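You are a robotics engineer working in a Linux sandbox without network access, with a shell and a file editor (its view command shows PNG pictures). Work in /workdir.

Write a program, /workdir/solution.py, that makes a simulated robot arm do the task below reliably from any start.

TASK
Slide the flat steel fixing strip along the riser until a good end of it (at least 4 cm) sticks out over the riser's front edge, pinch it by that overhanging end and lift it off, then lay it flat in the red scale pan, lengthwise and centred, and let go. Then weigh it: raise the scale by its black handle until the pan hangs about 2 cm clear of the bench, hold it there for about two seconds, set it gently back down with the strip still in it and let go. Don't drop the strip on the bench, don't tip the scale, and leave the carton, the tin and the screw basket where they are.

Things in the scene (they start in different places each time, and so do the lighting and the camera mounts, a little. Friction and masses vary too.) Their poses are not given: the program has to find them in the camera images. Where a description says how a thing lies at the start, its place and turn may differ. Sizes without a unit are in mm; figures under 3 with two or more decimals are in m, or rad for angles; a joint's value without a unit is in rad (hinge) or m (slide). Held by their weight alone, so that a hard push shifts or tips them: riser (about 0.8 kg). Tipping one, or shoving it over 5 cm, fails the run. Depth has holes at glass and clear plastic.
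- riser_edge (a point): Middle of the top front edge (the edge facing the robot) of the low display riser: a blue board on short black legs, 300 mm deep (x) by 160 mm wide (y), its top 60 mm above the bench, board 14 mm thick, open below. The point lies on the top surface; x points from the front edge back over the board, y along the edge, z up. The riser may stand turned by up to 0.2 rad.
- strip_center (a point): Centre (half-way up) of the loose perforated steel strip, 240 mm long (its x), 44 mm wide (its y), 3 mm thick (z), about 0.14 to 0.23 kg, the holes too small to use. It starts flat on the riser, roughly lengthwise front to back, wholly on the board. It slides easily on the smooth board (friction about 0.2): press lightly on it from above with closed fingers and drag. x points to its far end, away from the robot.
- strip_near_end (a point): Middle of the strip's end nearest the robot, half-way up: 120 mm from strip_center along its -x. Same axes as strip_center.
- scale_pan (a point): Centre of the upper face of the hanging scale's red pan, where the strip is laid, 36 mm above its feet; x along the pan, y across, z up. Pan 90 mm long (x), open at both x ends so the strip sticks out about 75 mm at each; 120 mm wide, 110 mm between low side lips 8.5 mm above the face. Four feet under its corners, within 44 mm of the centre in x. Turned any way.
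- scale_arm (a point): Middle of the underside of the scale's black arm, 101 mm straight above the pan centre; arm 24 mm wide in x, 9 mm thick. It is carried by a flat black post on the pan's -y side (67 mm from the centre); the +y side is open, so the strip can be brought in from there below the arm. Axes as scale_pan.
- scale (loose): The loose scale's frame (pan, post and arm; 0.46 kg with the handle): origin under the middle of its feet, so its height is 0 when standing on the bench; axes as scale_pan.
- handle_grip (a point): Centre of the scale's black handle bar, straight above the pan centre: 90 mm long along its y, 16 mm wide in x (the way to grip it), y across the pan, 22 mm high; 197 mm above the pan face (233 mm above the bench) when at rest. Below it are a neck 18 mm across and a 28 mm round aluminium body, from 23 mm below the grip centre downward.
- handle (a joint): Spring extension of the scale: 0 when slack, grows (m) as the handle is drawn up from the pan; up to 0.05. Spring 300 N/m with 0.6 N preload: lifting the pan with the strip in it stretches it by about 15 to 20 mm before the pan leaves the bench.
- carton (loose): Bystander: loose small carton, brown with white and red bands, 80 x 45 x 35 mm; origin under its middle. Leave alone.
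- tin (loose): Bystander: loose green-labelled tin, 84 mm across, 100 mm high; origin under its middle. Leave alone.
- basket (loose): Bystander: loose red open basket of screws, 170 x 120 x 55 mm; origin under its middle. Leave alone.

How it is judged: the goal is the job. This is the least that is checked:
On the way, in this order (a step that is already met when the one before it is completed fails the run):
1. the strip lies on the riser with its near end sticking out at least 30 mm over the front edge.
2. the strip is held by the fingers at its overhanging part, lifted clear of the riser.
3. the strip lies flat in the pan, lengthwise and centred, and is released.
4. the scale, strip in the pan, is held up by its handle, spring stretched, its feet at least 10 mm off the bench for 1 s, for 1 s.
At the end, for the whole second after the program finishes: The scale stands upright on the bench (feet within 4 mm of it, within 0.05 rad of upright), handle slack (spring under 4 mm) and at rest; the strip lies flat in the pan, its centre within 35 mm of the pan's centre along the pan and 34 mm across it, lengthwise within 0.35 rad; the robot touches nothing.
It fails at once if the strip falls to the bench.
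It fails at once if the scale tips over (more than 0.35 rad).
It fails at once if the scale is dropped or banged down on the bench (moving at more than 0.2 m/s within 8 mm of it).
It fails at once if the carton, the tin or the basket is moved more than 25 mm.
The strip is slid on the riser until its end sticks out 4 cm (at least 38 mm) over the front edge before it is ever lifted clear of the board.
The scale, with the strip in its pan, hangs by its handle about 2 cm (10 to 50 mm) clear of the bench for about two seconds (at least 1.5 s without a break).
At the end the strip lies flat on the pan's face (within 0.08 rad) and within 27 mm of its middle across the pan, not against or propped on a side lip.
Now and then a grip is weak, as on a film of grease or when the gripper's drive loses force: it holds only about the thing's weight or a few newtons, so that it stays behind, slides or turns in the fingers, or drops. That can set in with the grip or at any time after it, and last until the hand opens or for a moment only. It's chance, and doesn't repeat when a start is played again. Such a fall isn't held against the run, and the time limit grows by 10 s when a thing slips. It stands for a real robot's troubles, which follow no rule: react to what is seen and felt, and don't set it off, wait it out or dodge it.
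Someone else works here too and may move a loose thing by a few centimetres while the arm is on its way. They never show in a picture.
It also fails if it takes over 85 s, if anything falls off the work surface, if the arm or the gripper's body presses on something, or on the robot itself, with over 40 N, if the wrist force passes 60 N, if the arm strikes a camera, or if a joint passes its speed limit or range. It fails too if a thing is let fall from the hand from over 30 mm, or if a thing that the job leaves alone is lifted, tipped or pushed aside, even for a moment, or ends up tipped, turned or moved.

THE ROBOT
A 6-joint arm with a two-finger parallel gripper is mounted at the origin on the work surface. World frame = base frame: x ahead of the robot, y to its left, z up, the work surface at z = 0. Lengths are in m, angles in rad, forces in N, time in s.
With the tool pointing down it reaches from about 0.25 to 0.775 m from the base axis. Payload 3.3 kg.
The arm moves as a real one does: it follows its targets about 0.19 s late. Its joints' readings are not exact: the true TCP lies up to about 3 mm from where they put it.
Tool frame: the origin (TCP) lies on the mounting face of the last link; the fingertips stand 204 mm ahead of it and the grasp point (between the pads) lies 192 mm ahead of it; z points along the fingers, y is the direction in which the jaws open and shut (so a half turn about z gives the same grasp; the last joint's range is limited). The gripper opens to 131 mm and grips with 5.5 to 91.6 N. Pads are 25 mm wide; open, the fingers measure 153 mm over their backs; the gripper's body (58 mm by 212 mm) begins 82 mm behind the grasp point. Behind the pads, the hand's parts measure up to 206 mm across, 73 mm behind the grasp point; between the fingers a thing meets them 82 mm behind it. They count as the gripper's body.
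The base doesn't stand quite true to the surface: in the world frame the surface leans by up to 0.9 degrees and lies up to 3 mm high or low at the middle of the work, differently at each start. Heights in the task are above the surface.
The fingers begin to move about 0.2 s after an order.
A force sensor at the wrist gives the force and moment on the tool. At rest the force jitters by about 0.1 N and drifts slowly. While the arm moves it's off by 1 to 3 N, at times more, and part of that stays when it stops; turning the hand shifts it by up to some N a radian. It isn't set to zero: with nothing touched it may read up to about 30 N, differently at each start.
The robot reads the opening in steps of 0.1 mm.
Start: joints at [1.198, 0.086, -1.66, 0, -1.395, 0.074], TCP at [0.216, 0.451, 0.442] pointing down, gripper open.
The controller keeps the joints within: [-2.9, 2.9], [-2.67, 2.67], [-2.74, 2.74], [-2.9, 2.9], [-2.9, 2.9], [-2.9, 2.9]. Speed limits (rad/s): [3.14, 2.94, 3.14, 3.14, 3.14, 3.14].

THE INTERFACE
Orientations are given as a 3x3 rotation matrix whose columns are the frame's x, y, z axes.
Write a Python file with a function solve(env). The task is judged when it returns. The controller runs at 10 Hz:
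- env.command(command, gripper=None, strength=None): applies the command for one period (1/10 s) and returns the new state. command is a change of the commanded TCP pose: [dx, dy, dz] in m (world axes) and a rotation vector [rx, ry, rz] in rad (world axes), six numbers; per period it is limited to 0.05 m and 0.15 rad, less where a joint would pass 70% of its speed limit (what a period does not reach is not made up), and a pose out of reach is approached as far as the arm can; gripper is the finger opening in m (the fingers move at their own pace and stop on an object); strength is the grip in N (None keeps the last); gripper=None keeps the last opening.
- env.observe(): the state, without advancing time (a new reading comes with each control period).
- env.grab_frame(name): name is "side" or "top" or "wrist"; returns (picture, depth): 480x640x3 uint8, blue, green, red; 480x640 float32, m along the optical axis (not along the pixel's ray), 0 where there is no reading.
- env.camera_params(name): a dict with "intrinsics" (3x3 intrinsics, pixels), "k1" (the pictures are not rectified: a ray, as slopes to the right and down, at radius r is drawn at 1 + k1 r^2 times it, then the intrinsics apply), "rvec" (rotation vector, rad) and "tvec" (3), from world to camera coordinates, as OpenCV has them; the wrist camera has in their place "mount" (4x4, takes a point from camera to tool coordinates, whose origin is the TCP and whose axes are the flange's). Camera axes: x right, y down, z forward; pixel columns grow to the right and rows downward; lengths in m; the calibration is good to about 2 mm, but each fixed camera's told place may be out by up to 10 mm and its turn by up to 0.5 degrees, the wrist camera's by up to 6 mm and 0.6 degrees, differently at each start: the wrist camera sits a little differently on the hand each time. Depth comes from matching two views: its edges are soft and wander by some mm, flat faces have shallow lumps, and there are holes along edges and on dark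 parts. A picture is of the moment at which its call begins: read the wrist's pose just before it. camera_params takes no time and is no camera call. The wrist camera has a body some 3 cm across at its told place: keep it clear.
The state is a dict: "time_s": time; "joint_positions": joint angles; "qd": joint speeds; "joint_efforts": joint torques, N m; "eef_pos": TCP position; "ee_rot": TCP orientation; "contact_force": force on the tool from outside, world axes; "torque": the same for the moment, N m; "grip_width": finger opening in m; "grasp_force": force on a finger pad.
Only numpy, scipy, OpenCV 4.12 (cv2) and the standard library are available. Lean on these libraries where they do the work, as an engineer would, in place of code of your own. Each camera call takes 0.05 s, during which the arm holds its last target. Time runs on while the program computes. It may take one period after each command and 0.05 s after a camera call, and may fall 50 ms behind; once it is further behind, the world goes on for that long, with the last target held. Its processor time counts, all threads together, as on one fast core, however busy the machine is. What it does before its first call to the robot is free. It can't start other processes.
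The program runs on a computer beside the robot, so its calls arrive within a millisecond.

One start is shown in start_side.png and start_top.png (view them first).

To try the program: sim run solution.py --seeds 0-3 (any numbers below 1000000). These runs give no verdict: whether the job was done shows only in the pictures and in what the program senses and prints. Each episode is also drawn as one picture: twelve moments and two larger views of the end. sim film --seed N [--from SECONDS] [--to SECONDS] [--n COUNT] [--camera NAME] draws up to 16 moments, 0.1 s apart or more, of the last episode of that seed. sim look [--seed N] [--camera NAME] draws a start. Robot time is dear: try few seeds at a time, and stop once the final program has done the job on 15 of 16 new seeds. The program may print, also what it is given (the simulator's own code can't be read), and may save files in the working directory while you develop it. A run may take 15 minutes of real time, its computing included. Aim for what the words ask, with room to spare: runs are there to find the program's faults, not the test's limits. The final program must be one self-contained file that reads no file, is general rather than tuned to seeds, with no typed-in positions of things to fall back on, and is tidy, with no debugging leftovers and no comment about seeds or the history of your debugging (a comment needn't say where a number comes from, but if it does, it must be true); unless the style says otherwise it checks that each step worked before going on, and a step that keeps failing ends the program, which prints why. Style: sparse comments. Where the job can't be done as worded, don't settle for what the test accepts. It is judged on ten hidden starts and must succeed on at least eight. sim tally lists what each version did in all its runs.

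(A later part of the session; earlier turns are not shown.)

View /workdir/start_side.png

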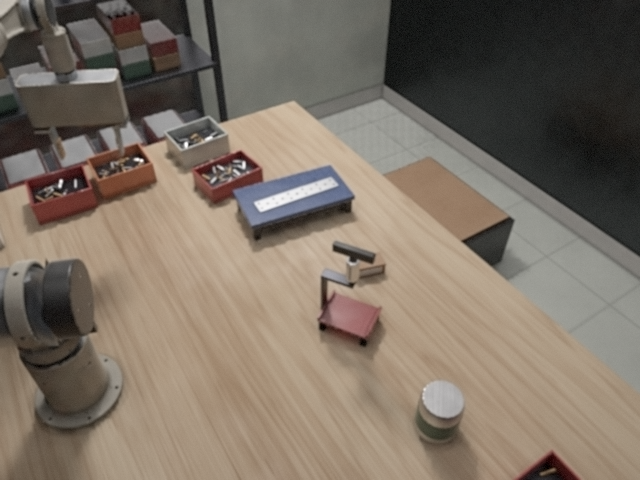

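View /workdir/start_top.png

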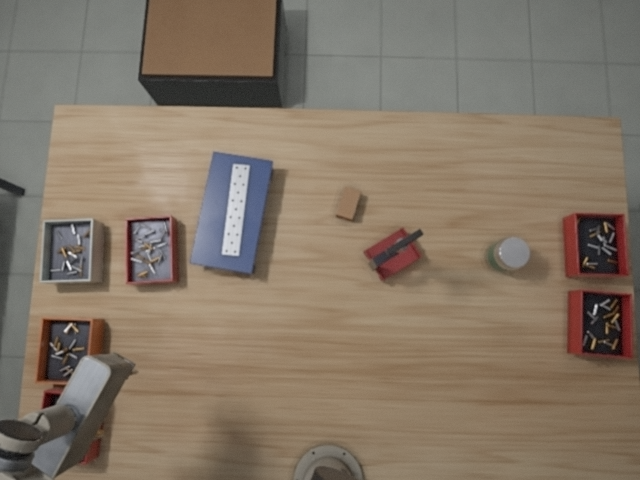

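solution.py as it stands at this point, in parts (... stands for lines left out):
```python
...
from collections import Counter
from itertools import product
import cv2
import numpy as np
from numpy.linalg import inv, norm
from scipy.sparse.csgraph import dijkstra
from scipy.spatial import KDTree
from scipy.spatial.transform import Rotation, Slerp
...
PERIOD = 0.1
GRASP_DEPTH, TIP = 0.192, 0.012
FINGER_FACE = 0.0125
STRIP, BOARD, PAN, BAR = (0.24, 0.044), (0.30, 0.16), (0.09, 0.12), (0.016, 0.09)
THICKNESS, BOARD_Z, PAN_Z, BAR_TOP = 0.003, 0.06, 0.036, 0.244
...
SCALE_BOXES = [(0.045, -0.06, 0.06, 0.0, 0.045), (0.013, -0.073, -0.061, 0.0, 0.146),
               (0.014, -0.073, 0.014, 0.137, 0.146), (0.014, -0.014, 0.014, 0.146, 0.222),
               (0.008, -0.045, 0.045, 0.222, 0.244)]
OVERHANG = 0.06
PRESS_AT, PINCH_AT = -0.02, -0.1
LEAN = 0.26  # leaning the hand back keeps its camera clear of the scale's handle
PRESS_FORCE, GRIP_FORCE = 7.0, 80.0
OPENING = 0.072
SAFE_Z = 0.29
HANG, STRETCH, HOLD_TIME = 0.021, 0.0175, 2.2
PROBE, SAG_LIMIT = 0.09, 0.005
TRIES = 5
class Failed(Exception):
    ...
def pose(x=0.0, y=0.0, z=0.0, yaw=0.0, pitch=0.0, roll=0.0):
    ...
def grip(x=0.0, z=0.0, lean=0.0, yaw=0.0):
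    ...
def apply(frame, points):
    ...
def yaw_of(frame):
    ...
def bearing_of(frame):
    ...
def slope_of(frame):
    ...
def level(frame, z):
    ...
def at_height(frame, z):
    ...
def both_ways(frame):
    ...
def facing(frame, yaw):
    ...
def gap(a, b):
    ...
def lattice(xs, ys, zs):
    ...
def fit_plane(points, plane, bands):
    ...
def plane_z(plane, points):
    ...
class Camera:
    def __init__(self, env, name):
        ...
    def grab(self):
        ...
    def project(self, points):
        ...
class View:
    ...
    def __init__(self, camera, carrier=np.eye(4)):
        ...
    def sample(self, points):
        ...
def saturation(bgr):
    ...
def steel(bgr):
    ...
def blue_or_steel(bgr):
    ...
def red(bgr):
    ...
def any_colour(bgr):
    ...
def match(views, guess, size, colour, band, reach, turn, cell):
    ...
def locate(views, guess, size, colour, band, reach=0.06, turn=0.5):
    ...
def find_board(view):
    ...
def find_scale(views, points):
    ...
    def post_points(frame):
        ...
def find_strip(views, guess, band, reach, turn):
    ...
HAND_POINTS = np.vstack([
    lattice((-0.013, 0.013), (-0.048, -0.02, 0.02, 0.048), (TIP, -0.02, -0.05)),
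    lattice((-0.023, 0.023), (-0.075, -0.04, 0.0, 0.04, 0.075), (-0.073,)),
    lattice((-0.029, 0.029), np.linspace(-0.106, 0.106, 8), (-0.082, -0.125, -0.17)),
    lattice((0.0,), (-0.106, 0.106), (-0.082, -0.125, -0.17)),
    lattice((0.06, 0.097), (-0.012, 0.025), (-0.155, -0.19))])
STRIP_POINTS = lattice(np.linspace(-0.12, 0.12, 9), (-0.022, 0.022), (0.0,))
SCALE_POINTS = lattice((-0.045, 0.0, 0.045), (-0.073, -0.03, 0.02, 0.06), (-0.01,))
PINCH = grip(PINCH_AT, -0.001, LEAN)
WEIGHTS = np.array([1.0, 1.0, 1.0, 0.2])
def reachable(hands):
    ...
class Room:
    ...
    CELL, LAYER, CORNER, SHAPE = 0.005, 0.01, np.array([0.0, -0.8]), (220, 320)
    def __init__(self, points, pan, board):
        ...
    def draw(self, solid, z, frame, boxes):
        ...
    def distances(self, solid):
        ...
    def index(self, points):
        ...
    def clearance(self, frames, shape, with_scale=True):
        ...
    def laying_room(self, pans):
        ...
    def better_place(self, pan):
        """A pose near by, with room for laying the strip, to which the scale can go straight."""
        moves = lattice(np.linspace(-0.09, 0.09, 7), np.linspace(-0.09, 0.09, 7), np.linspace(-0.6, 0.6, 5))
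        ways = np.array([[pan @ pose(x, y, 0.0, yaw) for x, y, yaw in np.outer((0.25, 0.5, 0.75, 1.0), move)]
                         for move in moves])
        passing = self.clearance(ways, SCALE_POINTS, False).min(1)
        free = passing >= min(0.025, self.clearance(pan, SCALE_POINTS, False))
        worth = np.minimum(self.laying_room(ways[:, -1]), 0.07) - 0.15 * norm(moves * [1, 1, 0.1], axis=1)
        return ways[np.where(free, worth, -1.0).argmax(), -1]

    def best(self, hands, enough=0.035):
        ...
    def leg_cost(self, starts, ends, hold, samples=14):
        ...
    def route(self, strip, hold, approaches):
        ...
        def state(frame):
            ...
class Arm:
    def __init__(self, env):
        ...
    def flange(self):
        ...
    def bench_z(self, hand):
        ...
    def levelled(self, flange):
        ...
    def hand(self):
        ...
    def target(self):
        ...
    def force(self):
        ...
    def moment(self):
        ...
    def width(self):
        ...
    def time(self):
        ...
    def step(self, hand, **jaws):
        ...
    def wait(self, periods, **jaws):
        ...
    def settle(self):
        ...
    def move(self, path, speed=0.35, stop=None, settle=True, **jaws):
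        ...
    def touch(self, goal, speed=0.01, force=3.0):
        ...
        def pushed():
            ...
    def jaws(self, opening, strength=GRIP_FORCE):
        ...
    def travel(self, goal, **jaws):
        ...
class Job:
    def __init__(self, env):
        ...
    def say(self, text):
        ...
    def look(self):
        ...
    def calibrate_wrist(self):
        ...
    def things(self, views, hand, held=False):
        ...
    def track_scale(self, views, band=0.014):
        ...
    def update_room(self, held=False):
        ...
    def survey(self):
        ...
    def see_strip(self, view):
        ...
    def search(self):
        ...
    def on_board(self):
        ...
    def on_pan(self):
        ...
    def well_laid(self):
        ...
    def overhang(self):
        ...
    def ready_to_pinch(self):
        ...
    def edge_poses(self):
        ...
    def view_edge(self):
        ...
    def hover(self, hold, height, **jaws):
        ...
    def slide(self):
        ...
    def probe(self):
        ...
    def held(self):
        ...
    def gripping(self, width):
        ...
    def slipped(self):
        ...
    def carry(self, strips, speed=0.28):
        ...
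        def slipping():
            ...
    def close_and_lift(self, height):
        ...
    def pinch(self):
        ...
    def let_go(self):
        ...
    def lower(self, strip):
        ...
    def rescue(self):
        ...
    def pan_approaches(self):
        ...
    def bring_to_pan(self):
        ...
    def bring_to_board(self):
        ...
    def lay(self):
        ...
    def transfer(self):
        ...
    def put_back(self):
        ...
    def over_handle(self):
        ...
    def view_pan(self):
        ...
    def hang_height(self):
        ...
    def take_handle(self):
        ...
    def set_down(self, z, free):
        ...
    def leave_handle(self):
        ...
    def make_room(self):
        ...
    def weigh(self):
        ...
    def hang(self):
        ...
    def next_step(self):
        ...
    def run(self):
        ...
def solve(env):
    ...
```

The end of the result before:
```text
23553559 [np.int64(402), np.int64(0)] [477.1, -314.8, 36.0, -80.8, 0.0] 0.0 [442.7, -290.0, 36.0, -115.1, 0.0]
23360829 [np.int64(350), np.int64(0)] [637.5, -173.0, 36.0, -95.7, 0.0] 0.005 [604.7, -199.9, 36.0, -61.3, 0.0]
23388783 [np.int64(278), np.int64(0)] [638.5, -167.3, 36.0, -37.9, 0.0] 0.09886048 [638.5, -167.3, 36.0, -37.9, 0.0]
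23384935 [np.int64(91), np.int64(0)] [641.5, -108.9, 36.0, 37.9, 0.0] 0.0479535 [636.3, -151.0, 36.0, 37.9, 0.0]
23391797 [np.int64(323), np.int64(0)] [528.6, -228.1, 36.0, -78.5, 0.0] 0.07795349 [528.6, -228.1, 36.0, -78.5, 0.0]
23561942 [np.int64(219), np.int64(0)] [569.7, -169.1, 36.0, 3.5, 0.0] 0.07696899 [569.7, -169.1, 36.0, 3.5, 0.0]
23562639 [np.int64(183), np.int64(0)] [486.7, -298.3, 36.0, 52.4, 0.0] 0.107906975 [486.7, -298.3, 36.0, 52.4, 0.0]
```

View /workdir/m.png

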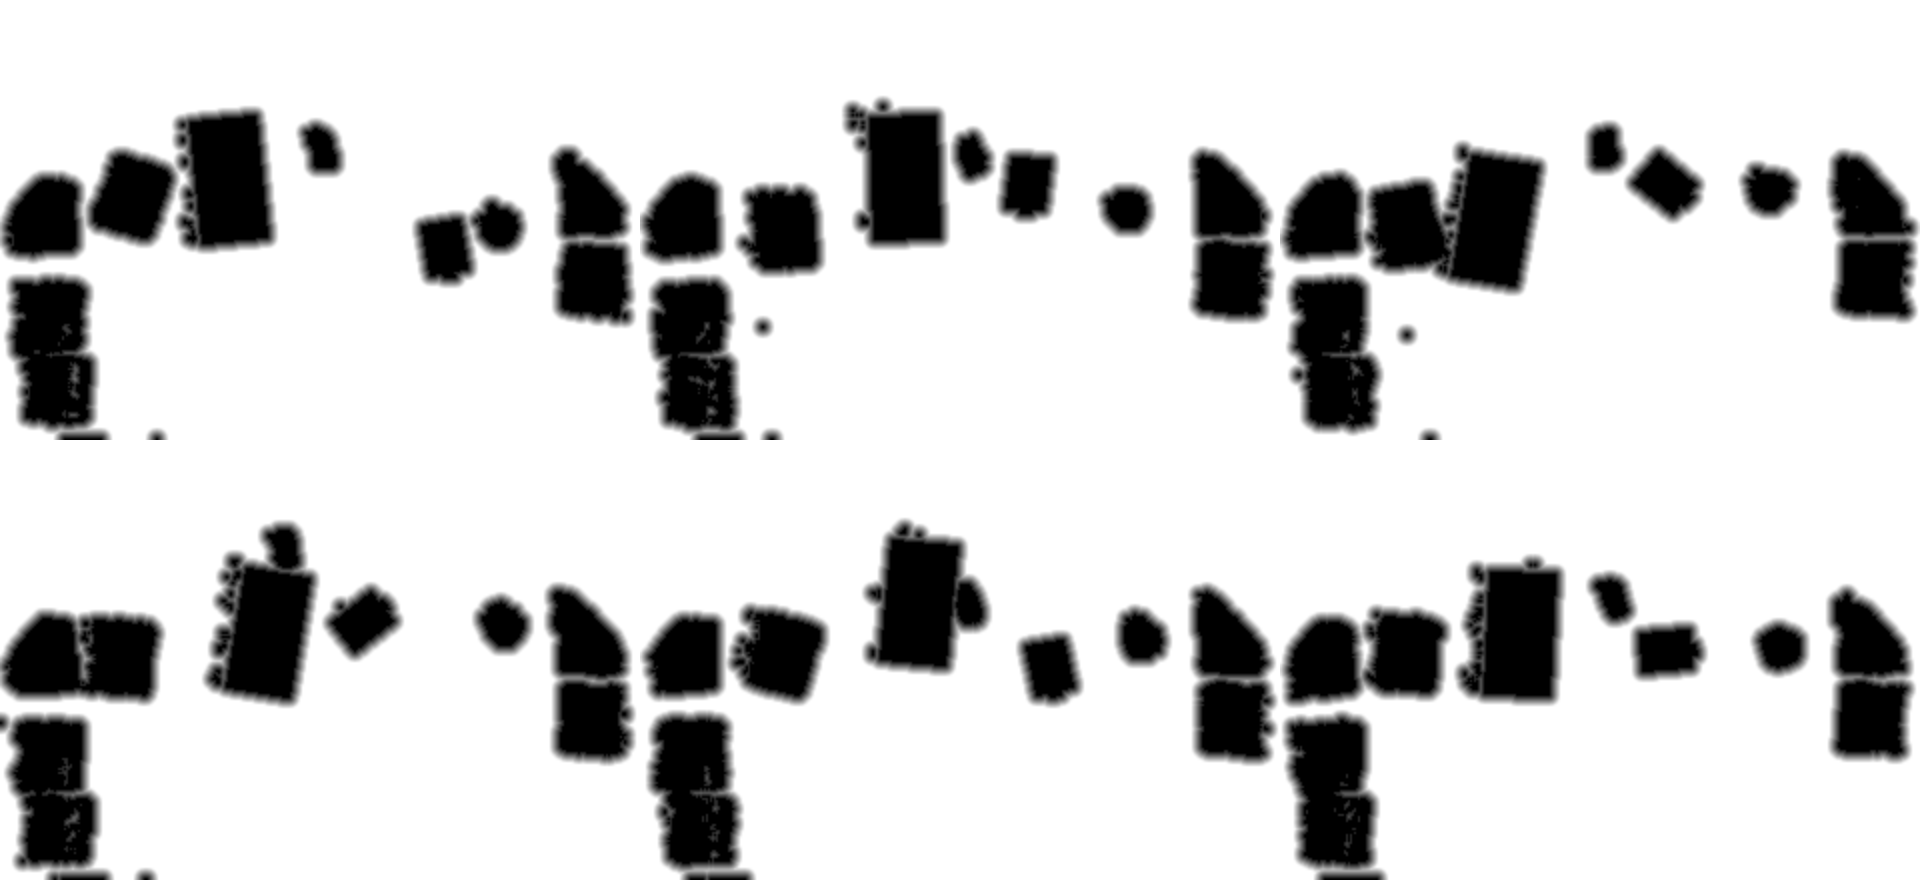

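```bash
cd /workdir; sed -i 's/np.minimum(self.laying_room(ways\[:, -1\]), 0.07) - 0.15/np.minimum(self.laying_room(ways[:, -1]), 0.09) - 0.2/' solution.py; sim run dev.py --seeds 8,11,25,38
```

```text
seed 8: ran (52.08 s, 0.72 s of it while the program computed)
  peaks (forces smoothed over 0.04 s; joint_speed as a share of its limit): {'wrist_N': 15.9, 'joint_speed': 0.47}; upsets: ['scale was moved 16 mm at 34.3 s']
  printed:
     10.8 s  slid: the strip sticks out 59 mm
     23.6 s  moved the scale: 95 mm of room for the strip
     29.4 s  lifted the strip by its end
     41.5 s  laid the strip in the pan
     47.5 s  held the scale 22 mm above the bench
     50.7 s  done
    cal [1.7 1.1] z -2.4 [[2.3, 6.3], [5.4, 15.6]]
    strip in pan [-1.0, 3.0, 2.9, -0.0, 0.2] maxq [1.2  0.59 2.3  0.32 1.51 2.29] minq5 0.68 weak []
    tag 23857238
seed 11: ran (49.27 s, 0.67 s of it while the program computed)
  peaks (forces smoothed over 0.04 s; joint_speed as a share of its limit): {'wrist_N': 16.64, 'joint_speed': 0.58}
  printed:
     10.6 s  slid: the strip sticks out 60 mm
     21.8 s  moved the scale: 101 mm of room for the strip
     27.6 s  lifted the strip by its end
     38.6 s  laid the strip in the pan
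     44.6 s  held the scale 22 mm above the bench
     47.9 s  done
    cal [ 4.6 -2.7] z -0.1 [[16.8, -2.9], [1.8, -1.4]]
    strip in pan [-0.0, 0.0, 2.9, -0.0, 0.3] maxq [1.2  0.63 2.47 0.31 1.58 1.43] minq5 0.61 weak []
    tag 23858273
seed 25: ran (35.06 s, 0.51 s of it while the program computed)
  peaks (forces smoothed over 0.04 s; joint_speed as a share of its limit): {'wrist_N': 14.58, 'joint_speed': 0.46}
  printed:
     10.5 s  slid: the strip sticks out 59 mm
     13.9 s  lifted the strip by its end
     24.5 s  laid the strip in the pan
     30.5 s  held the scale 21 mm above the bench
     33.7 s  done
    cal [3.  3.2] z -1.1 [[8.2, 2.5], [-0.2, -3.0]]
    strip in pan [0.0, -0.0, 3.1, -0.0, 0.3] maxq [1.2  0.51 2.56 0.35 1.55 1.37] minq5 0.72 weak []
    tag 23843243
seed 38: ran (37.53 s, 0.88 s of it while the program computed)
  peaks (forces smoothed over 0.04 s; joint_speed as a share of its limit): {'wrist_N': 15.05, 'joint_speed': 0.46}; upsets: ['scale was moved 34 mm at 18.5 s']
  printed:
     11.3 s  slid: the strip sticks out 59 mm
     14.7 s  lifted the strip by its end
     27.0 s  laid the strip in the pan
     32.9 s  held the scale 22 mm above the bench
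     36.1 s  done
    cal [ 3.1 -2. ] z -3.0 [[-7.7, -7.4], [1.0, 0.1]]
    strip in pan [-3.0, 4.0, 2.9, -0.0, 0.3] maxq [1.2  0.46 2.36 0.34 1.55 1.95] minq5 0.68 weak []
    tag 23849761
seed 8 drawn, picture: /workdir/pics/film_17_8.png
seed 11 drawn, picture: /workdir/pics/film_17_11.png
seed 25 drawn, picture: /workdir/pics/film_17_25.png
seed 38 drawn, picture: /workdir/pics/film_17_38.png
4 run
```

View /workdir/pics/film_17_8.png

```bash
cd /workdir; grep -E "track_scale|carry|survey|make" data/23849761.txt data/23857238.txt; sim film --seed 38 --from 15 --to 25 --n 16 --camera top
```

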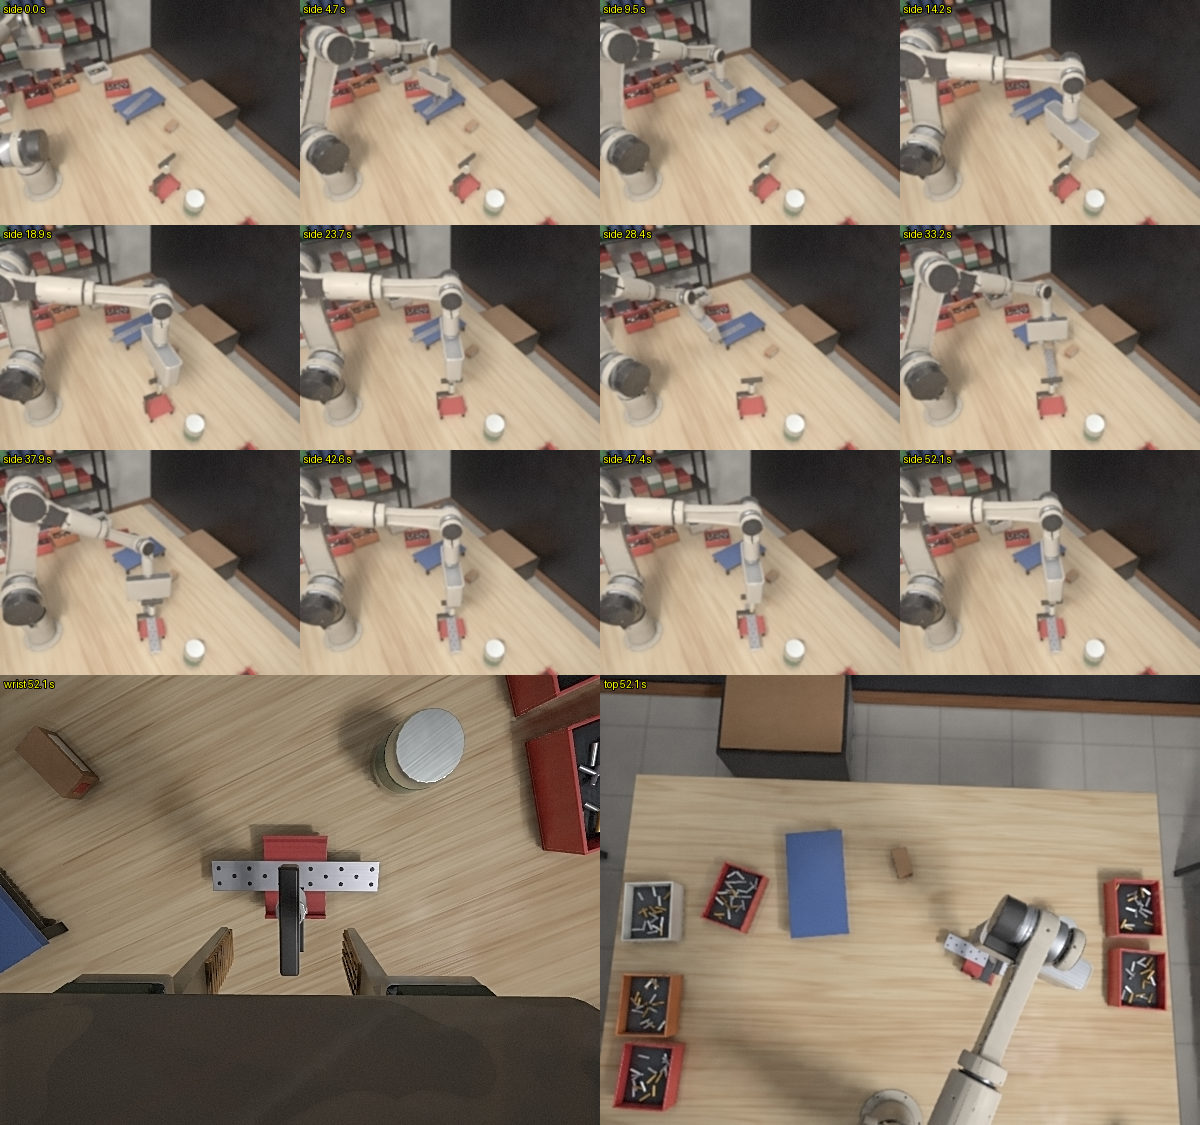

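```text
data/23849761.txt:  2.5 survey None ([587.9, 113.7, 60.0, 2.7, 0.0], [518.7, -314.3, 36.0, -95.2, 0.0], [602.3, 121.1, 62.9, 5.0, 0.2])
data/23849761.txt: 11.3 track_scale True [518.7, -314.3, 36.0, -95.2, 0.0]
data/23849761.txt: 14.7 track_scale True [517.7, -314.2, 36.0, -95.2, 0.0]
data/23849761.txt: 18.0 carry True 
data/23849761.txt: 18.0 track_scale True [518.7, -314.3, 36.0, -95.2, 0.0]
data/23849761.txt: 20.0 carry True 
data/23849761.txt: 20.0 track_scale True [520.5, -349.6, 36.0, -95.2, 0.0]
data/23849761.txt: 21.0 carry True 
data/23849761.txt: 21.0 track_scale True [521.4, -350.7, 36.0, -95.2, 0.0]
data/23849761.txt: 27.0 track_scale True [519.2, -352.5, 36.0, -95.2, 0.0]
data/23849761.txt: 27.0 track_scale True [520.3, -351.6, 36.0, -95.2, 0.0]
data/23849761.txt: 27.7 track_scale True [519.3, -351.5, 36.0, -95.2, 0.0]
data/23849761.txt: 36.1 track_scale True [519.3, -351.5, 36.0, -95.2, 0.0]
data/23857238.txt:  2.4 survey None ([647.5, 226.0, 60.0, 6.2, 0.0], [478.7, -315.4, 36.0, -80.8, 0.0], [630.4, 217.7, 62.9, 22.9, 0.4])
data/23857238.txt: 10.8 track_scale True [478.7, -315.4, 36.0, -80.8, 0.0]
data/23857238.txt: 13.8 track_scale True [475.4, -319.9, 36.0, -80.0, 0.0]
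data/23857238.txt: 14.5 track_scale True [474.4, -320.1, 36.0, -80.0, 0.0]
data/23857238.txt: 23.6 track_scale True [435.8, -265.7, 36.0, -114.4, 0.0]
data/23857238.txt: 23.6 make_room None 
data/23857238.txt: 23.6 track_scale True [438.2, -258.0, 36.0, -112.9, 0.0]
data/23857238.txt: 29.4 track_scale True [439.1, -258.4, 36.0, -114.4, 0.0]
data/23857238.txt: 33.0 carry True 
data/23857238.txt: 33.0 track_scale True [439.1, -258.4, 36.0, -112.9, 0.0]
data/23857238.txt: 35.0 carry True 
data/23857238.txt: 35.0 track_scale True [446.3, -251.7, 36.0, -114.4, 0.0]
data/23857238.txt: 35.7 carry True 
data/23857238.txt: 35.7 track_scale True [447.2, -252.1, 36.0, -114.4, 0.0]
data/23857238.txt: 41.5 track_scale True [445.0, -252.2, 36.0, -114.4, 0.0]
data/23857238.txt: 41.5 track_scale True [445.0, -252.2, 36.0, -114.4, 0.0]
data/23857238.txt: 42.2 track_scale True [445.0, -252.2, 36.0, -114.4, 0.0]
data/23857238.txt: 50.7 track_scale True [445.0, -252.2, 36.0, -114.4, 0.0]
picture: /workdir/pics/part_1_38.png
```

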